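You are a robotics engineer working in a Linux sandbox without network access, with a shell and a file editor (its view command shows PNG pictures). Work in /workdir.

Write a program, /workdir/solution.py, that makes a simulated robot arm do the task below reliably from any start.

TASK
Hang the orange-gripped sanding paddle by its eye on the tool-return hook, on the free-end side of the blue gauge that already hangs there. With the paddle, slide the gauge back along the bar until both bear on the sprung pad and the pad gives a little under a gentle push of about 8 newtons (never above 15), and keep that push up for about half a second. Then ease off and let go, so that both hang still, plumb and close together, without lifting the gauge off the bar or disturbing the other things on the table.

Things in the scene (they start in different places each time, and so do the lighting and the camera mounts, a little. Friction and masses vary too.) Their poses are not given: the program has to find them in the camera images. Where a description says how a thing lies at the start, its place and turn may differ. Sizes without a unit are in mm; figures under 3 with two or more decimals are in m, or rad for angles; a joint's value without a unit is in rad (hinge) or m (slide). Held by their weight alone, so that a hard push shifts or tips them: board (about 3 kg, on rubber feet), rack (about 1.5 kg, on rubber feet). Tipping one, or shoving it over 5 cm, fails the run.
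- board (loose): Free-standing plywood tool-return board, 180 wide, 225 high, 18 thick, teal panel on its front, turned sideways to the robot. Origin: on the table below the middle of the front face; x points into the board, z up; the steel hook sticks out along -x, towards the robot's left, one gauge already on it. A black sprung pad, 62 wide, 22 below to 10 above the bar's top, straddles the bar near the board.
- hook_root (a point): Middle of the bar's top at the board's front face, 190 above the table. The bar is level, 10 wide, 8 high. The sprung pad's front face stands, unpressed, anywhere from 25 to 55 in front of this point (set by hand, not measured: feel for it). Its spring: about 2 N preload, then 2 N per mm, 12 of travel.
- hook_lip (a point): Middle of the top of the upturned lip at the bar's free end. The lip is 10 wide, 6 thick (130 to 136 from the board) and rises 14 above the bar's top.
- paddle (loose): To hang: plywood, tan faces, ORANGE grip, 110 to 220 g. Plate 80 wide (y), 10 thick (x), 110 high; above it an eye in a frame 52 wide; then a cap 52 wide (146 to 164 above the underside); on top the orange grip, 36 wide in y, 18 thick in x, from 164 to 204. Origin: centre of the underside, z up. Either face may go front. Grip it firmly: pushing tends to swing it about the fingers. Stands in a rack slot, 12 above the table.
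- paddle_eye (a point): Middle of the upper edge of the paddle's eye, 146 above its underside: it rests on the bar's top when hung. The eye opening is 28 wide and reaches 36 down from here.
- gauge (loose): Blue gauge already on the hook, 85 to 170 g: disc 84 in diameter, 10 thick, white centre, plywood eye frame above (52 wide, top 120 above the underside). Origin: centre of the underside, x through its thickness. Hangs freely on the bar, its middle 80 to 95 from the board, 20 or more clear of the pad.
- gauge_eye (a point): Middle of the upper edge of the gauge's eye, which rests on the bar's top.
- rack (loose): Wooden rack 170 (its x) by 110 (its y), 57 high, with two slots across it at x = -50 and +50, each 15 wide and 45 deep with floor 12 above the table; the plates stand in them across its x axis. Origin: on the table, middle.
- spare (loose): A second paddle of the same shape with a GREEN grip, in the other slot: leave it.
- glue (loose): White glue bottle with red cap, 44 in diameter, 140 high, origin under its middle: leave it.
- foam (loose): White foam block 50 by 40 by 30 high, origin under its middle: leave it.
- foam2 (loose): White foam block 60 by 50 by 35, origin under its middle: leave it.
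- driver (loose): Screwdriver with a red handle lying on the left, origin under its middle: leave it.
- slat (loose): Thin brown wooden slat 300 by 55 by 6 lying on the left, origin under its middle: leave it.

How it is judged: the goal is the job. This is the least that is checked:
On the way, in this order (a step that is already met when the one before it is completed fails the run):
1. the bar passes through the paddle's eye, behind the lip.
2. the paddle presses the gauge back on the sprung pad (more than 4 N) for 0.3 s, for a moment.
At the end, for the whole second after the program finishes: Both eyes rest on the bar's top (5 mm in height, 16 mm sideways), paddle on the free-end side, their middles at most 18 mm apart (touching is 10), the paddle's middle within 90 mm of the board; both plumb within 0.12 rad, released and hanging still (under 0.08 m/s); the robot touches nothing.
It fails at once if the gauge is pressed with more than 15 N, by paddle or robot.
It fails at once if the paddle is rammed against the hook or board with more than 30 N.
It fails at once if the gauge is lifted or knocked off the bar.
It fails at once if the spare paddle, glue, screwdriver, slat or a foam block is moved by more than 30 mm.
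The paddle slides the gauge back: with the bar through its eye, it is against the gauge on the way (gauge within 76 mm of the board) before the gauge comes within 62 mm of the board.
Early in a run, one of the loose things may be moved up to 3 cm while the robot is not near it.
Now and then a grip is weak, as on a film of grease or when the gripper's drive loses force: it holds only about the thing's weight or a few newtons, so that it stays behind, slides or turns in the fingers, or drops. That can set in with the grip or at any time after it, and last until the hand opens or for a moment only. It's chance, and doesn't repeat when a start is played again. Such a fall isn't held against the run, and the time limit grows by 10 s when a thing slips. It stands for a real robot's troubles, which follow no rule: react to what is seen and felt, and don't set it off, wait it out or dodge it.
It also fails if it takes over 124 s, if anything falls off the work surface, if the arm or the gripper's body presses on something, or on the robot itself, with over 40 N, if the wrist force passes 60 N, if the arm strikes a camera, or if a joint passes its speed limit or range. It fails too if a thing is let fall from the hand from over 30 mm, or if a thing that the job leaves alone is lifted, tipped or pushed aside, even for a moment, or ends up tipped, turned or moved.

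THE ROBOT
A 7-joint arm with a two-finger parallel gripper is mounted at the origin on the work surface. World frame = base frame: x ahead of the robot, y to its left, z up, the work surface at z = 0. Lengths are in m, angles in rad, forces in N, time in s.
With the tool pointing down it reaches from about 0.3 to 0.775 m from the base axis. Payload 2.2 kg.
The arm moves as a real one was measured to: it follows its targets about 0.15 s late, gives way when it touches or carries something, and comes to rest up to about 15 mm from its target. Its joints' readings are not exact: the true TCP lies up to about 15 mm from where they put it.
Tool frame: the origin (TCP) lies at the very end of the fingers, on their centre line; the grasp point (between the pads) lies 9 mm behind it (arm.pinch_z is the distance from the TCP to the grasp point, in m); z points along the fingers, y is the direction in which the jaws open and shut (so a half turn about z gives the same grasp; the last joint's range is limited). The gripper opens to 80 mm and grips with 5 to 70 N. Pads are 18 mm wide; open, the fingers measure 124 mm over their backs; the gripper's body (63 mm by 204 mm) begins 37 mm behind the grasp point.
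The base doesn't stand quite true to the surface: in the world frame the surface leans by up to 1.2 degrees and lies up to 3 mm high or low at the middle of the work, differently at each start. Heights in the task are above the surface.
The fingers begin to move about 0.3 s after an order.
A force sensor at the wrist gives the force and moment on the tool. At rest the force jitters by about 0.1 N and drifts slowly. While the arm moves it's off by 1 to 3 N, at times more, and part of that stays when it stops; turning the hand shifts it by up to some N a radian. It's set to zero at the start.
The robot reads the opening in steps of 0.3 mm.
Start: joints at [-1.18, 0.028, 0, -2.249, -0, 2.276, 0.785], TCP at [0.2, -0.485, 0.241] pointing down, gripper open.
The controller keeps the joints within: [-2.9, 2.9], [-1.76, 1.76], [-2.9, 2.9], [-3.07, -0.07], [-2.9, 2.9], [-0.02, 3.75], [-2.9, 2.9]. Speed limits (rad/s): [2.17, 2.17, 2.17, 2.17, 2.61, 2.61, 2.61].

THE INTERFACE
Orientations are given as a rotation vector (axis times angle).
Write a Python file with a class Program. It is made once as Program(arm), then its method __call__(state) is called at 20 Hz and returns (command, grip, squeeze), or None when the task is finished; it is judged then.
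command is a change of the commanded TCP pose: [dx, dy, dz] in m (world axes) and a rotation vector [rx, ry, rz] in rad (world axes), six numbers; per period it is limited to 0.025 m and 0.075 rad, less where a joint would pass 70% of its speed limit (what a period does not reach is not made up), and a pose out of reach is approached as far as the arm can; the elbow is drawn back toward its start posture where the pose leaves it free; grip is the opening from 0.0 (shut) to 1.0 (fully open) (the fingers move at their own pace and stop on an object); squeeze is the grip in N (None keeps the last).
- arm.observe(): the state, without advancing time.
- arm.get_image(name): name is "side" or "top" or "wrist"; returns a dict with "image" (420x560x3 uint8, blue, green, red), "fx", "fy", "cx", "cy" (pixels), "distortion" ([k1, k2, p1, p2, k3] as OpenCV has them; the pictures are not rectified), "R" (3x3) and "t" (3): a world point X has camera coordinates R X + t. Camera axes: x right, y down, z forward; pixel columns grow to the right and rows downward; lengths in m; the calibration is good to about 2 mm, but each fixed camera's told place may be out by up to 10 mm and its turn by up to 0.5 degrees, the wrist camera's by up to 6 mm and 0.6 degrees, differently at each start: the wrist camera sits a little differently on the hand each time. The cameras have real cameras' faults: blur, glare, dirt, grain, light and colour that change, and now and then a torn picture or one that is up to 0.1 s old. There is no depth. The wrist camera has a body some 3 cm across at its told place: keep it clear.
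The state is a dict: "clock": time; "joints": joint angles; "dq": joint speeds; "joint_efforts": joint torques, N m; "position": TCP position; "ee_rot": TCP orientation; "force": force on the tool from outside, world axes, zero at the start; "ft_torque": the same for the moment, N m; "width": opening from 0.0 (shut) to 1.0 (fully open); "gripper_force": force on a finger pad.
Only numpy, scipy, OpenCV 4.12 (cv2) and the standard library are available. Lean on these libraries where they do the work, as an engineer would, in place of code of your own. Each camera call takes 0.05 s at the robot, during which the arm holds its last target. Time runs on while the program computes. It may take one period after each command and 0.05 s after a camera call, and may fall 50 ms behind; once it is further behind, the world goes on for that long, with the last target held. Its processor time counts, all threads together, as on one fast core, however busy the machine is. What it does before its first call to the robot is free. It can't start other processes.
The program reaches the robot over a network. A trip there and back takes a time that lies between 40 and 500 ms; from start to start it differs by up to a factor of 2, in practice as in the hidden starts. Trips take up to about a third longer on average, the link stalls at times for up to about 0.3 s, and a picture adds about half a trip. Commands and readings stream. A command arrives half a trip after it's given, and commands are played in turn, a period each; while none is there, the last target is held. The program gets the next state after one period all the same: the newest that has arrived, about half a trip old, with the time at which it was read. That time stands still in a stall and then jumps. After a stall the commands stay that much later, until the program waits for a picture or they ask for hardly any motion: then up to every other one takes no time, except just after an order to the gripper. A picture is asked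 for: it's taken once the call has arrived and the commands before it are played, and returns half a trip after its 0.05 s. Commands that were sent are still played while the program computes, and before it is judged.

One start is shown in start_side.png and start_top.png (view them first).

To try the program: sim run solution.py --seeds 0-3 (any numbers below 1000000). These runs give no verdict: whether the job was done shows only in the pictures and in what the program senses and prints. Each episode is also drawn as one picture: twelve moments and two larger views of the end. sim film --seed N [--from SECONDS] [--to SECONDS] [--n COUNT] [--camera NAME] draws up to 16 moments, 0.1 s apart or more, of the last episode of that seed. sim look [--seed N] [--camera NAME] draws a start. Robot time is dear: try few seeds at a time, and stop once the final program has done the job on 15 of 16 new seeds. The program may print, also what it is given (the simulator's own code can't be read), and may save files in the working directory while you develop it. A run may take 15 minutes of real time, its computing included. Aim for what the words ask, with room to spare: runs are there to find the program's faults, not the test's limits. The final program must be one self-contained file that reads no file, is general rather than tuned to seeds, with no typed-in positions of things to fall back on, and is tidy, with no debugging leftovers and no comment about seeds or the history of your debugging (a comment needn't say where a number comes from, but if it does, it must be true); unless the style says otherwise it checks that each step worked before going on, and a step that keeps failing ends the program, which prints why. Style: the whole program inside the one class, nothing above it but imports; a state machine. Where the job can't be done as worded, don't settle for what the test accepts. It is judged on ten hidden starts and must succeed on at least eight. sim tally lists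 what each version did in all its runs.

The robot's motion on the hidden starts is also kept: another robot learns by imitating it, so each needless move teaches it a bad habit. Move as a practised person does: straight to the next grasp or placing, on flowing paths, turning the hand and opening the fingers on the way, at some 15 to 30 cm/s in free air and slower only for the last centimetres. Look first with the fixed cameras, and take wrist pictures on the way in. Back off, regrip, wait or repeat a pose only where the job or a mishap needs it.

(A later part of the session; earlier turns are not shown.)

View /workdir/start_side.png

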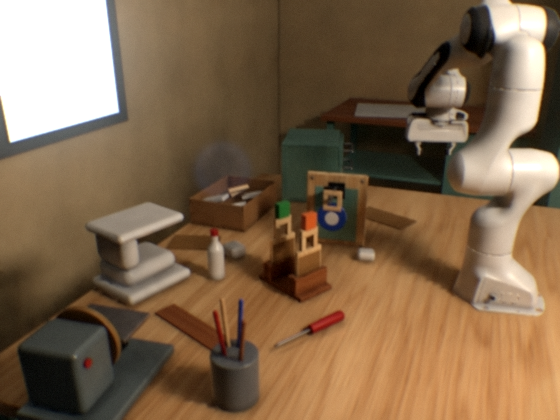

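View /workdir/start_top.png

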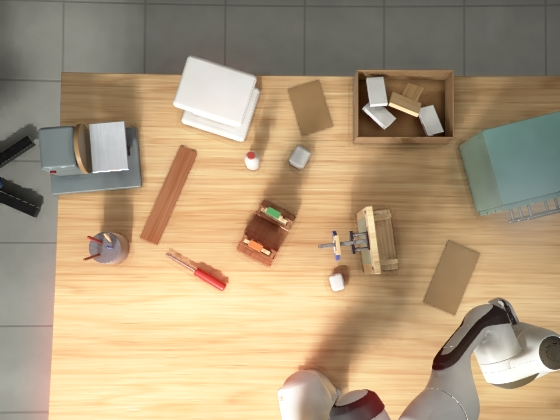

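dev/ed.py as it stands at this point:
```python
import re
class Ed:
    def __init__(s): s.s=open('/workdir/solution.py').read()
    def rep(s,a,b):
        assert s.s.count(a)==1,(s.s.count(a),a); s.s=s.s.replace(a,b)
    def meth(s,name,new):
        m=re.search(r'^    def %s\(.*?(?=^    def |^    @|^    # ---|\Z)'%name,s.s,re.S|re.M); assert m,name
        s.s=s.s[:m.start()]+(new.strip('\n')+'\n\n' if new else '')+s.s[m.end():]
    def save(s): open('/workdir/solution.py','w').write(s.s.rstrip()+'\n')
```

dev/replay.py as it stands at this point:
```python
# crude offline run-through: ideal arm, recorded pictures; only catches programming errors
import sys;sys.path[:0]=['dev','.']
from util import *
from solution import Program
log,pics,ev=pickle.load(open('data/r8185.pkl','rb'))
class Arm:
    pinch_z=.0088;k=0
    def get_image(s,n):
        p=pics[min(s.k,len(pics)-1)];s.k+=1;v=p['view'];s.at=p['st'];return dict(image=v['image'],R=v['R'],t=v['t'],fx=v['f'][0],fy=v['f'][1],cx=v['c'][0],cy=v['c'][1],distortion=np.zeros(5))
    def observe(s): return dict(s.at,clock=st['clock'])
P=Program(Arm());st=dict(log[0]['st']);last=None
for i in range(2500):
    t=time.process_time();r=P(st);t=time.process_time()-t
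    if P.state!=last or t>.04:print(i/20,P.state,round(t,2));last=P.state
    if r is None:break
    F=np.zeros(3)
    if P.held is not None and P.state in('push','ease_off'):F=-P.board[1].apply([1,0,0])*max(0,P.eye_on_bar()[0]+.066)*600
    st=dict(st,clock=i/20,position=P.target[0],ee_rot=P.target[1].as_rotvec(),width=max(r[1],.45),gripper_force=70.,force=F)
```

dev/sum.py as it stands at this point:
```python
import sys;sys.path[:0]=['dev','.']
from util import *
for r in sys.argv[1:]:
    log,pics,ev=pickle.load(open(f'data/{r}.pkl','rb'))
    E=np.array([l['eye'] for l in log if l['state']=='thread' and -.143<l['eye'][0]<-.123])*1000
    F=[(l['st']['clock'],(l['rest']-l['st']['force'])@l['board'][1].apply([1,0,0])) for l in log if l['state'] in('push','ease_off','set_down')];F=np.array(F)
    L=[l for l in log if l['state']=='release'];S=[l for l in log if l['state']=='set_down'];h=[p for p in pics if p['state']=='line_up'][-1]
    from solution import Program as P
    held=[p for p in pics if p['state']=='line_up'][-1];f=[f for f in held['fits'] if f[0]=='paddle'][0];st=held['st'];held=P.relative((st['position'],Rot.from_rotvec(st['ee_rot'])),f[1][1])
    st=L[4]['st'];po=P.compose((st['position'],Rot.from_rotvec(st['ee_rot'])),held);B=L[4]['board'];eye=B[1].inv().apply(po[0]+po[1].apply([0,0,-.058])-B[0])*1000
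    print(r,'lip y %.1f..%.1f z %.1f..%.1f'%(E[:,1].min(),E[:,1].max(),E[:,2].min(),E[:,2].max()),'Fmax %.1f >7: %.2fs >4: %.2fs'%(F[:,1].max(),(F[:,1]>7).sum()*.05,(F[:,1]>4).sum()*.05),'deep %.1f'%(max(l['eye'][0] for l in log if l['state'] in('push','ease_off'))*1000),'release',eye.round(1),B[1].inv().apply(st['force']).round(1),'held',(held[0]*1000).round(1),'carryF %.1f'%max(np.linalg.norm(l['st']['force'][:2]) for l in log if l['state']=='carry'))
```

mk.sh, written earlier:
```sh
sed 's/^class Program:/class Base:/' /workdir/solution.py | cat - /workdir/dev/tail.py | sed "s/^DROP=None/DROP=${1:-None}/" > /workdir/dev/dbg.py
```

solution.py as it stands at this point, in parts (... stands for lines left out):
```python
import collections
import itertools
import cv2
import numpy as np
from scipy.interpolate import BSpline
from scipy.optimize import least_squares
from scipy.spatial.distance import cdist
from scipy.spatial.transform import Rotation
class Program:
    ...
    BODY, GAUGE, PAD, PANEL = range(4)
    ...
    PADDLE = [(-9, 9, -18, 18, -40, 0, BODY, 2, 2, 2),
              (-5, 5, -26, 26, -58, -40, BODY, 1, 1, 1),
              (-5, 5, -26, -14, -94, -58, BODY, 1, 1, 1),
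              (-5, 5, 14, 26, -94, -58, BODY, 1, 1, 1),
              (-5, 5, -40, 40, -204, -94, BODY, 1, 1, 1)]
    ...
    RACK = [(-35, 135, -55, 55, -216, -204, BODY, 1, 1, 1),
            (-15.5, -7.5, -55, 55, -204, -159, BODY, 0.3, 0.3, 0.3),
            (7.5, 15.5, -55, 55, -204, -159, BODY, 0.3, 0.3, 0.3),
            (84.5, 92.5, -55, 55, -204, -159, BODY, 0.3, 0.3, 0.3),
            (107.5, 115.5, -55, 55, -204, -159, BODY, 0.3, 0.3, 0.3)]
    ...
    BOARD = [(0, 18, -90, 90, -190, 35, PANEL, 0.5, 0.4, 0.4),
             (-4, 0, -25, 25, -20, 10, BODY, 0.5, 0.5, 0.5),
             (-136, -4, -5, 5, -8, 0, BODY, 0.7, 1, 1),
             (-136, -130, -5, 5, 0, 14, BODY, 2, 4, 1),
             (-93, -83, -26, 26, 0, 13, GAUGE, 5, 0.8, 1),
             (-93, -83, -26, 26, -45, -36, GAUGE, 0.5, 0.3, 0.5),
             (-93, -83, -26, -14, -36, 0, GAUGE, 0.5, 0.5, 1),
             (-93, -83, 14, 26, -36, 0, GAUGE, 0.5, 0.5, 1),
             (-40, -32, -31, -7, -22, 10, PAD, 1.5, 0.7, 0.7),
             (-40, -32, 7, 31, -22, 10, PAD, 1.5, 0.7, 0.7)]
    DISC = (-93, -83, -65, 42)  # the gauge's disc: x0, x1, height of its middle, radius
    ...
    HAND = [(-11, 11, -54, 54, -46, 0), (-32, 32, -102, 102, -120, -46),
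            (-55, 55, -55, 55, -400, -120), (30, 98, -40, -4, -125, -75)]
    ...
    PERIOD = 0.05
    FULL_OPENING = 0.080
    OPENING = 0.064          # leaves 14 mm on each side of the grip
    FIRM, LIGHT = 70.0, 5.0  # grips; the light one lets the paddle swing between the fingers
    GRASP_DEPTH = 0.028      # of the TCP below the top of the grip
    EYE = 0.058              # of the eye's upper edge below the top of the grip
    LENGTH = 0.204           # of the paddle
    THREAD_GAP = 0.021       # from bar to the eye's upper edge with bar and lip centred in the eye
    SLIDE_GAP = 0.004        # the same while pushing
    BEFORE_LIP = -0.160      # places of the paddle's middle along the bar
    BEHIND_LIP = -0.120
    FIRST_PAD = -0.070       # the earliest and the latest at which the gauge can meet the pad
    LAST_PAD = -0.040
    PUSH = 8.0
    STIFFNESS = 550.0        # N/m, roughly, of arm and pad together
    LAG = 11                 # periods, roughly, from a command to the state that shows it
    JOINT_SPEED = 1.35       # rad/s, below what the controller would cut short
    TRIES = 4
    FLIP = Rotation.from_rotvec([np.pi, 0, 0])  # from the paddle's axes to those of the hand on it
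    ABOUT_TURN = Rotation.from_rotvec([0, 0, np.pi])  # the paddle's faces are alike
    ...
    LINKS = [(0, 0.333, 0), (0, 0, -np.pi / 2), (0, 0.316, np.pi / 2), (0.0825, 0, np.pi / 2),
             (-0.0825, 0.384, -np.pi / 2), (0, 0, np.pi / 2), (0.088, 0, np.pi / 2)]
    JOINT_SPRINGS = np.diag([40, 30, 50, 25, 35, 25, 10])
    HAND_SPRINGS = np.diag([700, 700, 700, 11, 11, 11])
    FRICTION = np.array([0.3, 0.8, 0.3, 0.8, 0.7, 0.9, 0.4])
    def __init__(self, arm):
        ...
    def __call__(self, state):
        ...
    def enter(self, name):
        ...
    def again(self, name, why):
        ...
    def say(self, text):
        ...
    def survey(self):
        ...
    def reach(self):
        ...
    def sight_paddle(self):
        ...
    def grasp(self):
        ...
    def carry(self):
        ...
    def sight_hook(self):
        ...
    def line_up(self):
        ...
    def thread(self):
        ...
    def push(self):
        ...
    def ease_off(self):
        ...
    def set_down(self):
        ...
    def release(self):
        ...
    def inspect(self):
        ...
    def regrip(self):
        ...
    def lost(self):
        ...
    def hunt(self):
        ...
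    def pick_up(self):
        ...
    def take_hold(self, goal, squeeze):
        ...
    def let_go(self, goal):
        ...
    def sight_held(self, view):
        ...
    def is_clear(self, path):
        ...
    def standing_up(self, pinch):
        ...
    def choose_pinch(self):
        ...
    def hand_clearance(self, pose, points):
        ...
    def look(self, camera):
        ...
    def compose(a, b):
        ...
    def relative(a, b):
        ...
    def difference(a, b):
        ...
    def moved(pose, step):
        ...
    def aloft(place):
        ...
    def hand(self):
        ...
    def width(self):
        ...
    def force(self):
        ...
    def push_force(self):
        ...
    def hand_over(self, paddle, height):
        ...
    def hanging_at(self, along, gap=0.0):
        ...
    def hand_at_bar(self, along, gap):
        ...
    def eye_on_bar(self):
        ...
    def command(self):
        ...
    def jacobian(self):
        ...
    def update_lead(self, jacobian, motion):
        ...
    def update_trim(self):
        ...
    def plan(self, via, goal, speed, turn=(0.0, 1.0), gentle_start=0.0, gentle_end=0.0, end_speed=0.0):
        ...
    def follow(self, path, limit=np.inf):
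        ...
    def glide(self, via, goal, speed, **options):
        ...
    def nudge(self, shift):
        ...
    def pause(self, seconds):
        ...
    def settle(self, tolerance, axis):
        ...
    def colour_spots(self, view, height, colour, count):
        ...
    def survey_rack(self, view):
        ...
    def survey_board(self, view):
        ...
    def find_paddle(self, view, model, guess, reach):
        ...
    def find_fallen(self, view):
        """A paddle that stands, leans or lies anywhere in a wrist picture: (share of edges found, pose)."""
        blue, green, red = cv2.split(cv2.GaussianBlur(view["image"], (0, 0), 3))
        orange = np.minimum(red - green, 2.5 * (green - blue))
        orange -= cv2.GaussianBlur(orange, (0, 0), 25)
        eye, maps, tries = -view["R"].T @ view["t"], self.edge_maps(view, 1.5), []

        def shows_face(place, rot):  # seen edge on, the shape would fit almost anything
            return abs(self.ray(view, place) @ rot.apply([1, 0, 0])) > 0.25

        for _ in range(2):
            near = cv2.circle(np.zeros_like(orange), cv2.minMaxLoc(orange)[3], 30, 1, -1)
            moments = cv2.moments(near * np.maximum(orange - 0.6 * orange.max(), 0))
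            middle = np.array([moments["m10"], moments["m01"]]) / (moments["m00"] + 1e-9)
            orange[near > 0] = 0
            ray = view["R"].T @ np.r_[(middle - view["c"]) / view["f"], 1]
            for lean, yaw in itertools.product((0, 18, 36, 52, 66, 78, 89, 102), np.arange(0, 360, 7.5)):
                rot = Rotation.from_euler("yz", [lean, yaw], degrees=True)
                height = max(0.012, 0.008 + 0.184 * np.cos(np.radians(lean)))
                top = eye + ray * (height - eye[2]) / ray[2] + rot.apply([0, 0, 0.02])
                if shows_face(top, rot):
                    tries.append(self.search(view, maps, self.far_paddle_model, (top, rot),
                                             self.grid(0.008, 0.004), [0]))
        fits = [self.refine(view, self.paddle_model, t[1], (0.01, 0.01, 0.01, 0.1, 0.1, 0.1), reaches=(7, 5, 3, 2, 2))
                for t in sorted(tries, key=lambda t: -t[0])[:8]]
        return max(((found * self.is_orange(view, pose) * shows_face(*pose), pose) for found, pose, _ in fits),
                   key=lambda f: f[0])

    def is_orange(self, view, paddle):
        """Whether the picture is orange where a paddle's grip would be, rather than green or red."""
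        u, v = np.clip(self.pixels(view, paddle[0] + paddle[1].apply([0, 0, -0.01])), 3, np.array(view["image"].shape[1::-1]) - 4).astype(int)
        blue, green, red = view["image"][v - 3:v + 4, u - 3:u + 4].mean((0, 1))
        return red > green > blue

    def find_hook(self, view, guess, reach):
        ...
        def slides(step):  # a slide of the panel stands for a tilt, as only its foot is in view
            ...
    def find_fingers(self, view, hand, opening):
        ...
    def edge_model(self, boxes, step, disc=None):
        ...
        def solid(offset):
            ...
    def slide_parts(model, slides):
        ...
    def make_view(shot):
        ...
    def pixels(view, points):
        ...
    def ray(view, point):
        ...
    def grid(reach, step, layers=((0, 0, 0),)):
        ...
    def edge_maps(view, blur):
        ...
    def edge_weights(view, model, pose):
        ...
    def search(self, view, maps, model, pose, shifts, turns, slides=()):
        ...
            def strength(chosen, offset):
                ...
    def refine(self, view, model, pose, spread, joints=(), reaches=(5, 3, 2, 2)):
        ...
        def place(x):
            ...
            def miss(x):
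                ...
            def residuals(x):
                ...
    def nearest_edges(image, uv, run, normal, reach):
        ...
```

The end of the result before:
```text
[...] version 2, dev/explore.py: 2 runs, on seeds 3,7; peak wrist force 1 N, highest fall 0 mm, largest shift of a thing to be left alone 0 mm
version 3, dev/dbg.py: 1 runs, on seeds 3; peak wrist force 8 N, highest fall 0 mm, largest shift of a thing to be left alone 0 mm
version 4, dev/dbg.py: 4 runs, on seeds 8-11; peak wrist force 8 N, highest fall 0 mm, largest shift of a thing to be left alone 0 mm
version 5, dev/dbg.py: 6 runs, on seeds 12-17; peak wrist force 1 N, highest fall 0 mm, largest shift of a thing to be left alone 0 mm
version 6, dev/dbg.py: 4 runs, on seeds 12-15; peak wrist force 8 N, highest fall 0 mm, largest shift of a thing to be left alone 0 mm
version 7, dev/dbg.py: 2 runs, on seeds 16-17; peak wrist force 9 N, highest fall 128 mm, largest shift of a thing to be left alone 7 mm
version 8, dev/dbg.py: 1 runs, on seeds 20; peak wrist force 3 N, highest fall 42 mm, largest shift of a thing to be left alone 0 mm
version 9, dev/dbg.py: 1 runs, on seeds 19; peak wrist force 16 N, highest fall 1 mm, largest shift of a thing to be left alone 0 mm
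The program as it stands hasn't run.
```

```bash
cd /workdir && cat > /tmp/e.py <<'E'
import sys;sys.path.insert(0,'dev')
from ed import Ed
e=Ed()
e.rep('''        u, v = np.clip(self.pixels(view, paddle[0] + paddle[1].apply([0, 0, -0.01])), 3, np.array(view["image"].shape[1::-1]) - 4).astype(int)
''','''        spot = self.pixels(view, paddle[0] + paddle[1].apply([0, 0, -0.01]))
        u, v = np.clip(spot, 3, np.array(view["image"].shape[1::-1]) - 4).astype(int)
''')
e.rep("rather than green or red.","rather than green or blue.")
e.rep("return red > green > blue","return red > max(green, blue)")
e.rep('''        return max(((found * self.is_orange(view, pose) * shows_face(*pose), pose) for found, pose, _ in fits),
                   key=lambda f: f[0])''','''        return max(((found * self.is_orange(view, pose) * shows_face(*pose), pose) for found, pose, _ in fits),
                   key=lambda f: f[0])''')
e.save()
E
python3 /tmp/e.py; cat dev/tail.py; OMP_NUM_THREADS=1 python3 dev/replay.py | tail -8; sh dev/mk.sh "('carry',32,10)"; sim run dev/dbg.py --seeds 17
```

```text

import pickle, os, time
DROP=None
class Program(Base):
    def __init__(s, arm):
        s.log=[]; s.pics=[]; s.fits=[]; s.ev=[]
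        super().__init__(arm)
    def enter(s,n):
        s.ev.append((s.now['clock'] if s.now else 0,n)); super().enter(n)
    def look(s,c):
        v=super().look(c); s.pics.append(dict(name=c,state=s.state,st=s.now,view={**{k:v[k] for k in 'Rtfc'},'image':v['image'].astype(np.uint8)},fits=[],board=s.board,paddle=s.paddle,held=s.held)); return v
    def find_paddle(s,v,m,g,*a,**k):
        r=super().find_paddle(v,m,g,*a,**k); s.pics[-1]['fits'].append(('paddle',r,g)); return r
    def sight_held(s,v):
        g=s.compose(s.hand(),s.held); r=super().sight_held(v); p=s.compose(s.hand(),s.held); s.pics[-1]['fits'].append(('paddle',(float(r),p),g)); return r
    def find_fallen(s,v):
        r=super().find_fallen(v); s.pics[-1]['fits'].append(('paddle',r,r[1])); return r
    def find_hook(s,v,g,*a,**k):
        r=super().find_hook(v,g,*a,**k); s.pics[-1]['fits'].append(('hook',r,g)); return r
    def __call__(s,st):
        try: r=super().__call__(st)
        except Exception:
            import traceback; print(traceback.format_exc()[-600:]); r=None
        if DROP and r is not None and not getattr(s,'dropped',0) and s.state==DROP[0]:
            s.n=getattr(s,'n',0)+1
        if DROP and r is not None and getattr(s,'n',0)>=DROP[1] and getattr(s,'dropped',0)<DROP[2]:
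            s.dropped=getattr(s,'dropped',0)+1; r=(r[0],0.5,r[2])
        s.log.append(dict(st=st,state=s.state,target=s.target,trim=s.trim.copy(),lead=s.lead.copy(),eye=s.eye_on_bar() if s.held is not None else None,board=s.board,rest=getattr(s,'rest_force',None),open=s.opening))
        if r is None or (st['clock']>115 and len(s.log)%20==0):
            n='r%d'%os.getpid(); pickle.dump((s.log,s.pics,s.ev),open('/workdir/data/%s.pkl'%n,'wb'))
            print(n,' '.join('%s@%.1f'%(b,a) for a,b in s.ev)); print('mount',None if s.mount_error is None else (s.mount_error*1000).round(1), 'fits',' '.join('%s%.2f'%(f[0][0],f[1][0]) for p in s.pics for f in p['fits']))
        return r
30.75 push 0.0
32.7 s: pushed with 7.5 N.
32.75 ease_off 0.0
32.95 set_down 0.0
34.45 release 0.0
35.3 inspect 0.0
Giving up: paddle and gauge are not home yet, 4 times.
35.55 None 0.14
seed 17: ran (35.89 s, 1.68 s of it while the program computed)
  peaks (forces smoothed over 0.04 s; joint_speed as a share of its limit): {'wrist_N': 8.33, 'joint_speed': 0.52}
  printed:
    9.3 s: the paddle is not made out in the hand.
    9.5 s: the paddle slipped out of the fingers.
    30.3 s: pushed with 7.7 N.
    34.4 s: done; the paddle hangs 65 mm from the board, 0.02 rad off plumb.
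    r23308 survey@0.0 reach@0.5 sight_paddle@3.7 grasp@4.3 carry@6.3 sight_hook@8.7 sight_hook@9.3 lost@9.5 hunt@9.5 pick_up@11.1 carry@20.3 sight_hook@22.1 line_up@24.2 thread@25.6 push@27.7 ease_off@30.3 set_down@31.2 release@32.3 inspect@33.7 None@34.4
    mount [ 3.4 -1.3 -2.3] fits p0.74 p0.00 p0.81 p0.74 p1.00 h0.87 h0.77 p1.00 p0.88
seed 17 drawn, picture: /workdir/pics/film_24_17.png
1 run
```

View /workdir/pics/film_24_17.png

```bash
cd /workdir && python3 dev/sum.py r23308; sim tally | tail -2; sim film --seed 17 --from 11 --to 22 --n 16
```

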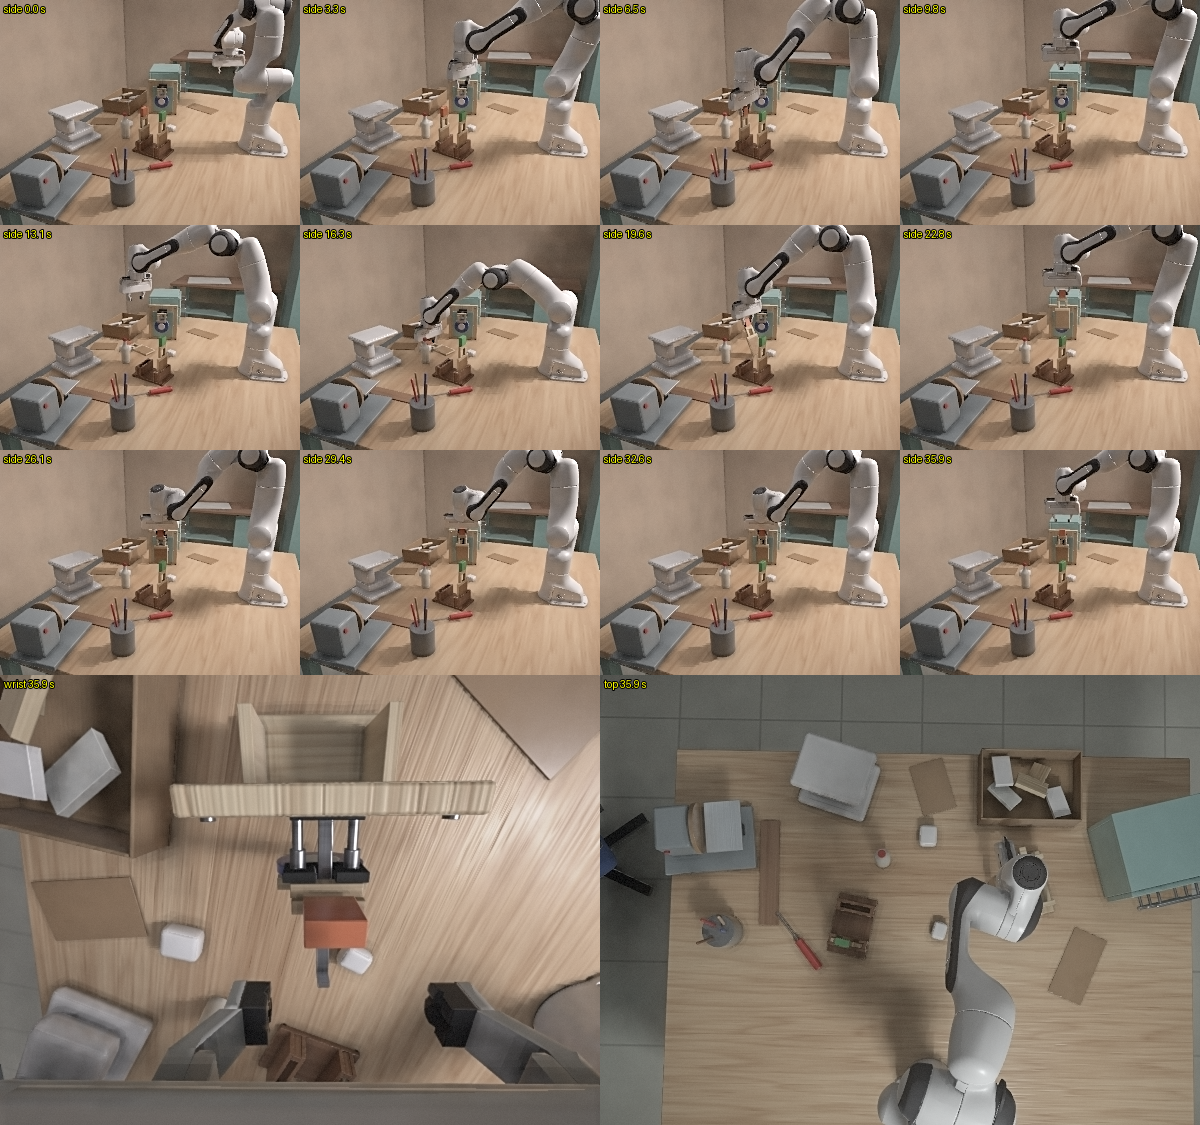

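```text
r23308 lip y -3.0..-2.5 z 20.8..21.7 Fmax 8.0 >7: 0.75s >4: 1.75s deep -59.3 release [-64.4  -0.1  -0.9] [-0.2 -0.7  2.2] held [ 11.    1.1 -21.7] carryF 2.3
version 10, dev/dbg.py: 1 runs, on seeds 17; peak wrist force 8 N, highest fall 126 mm, largest shift of a thing to be left alone 11 mm
The program as it stands hasn't run.
picture: /workdir/pics/part_1_17.png
```

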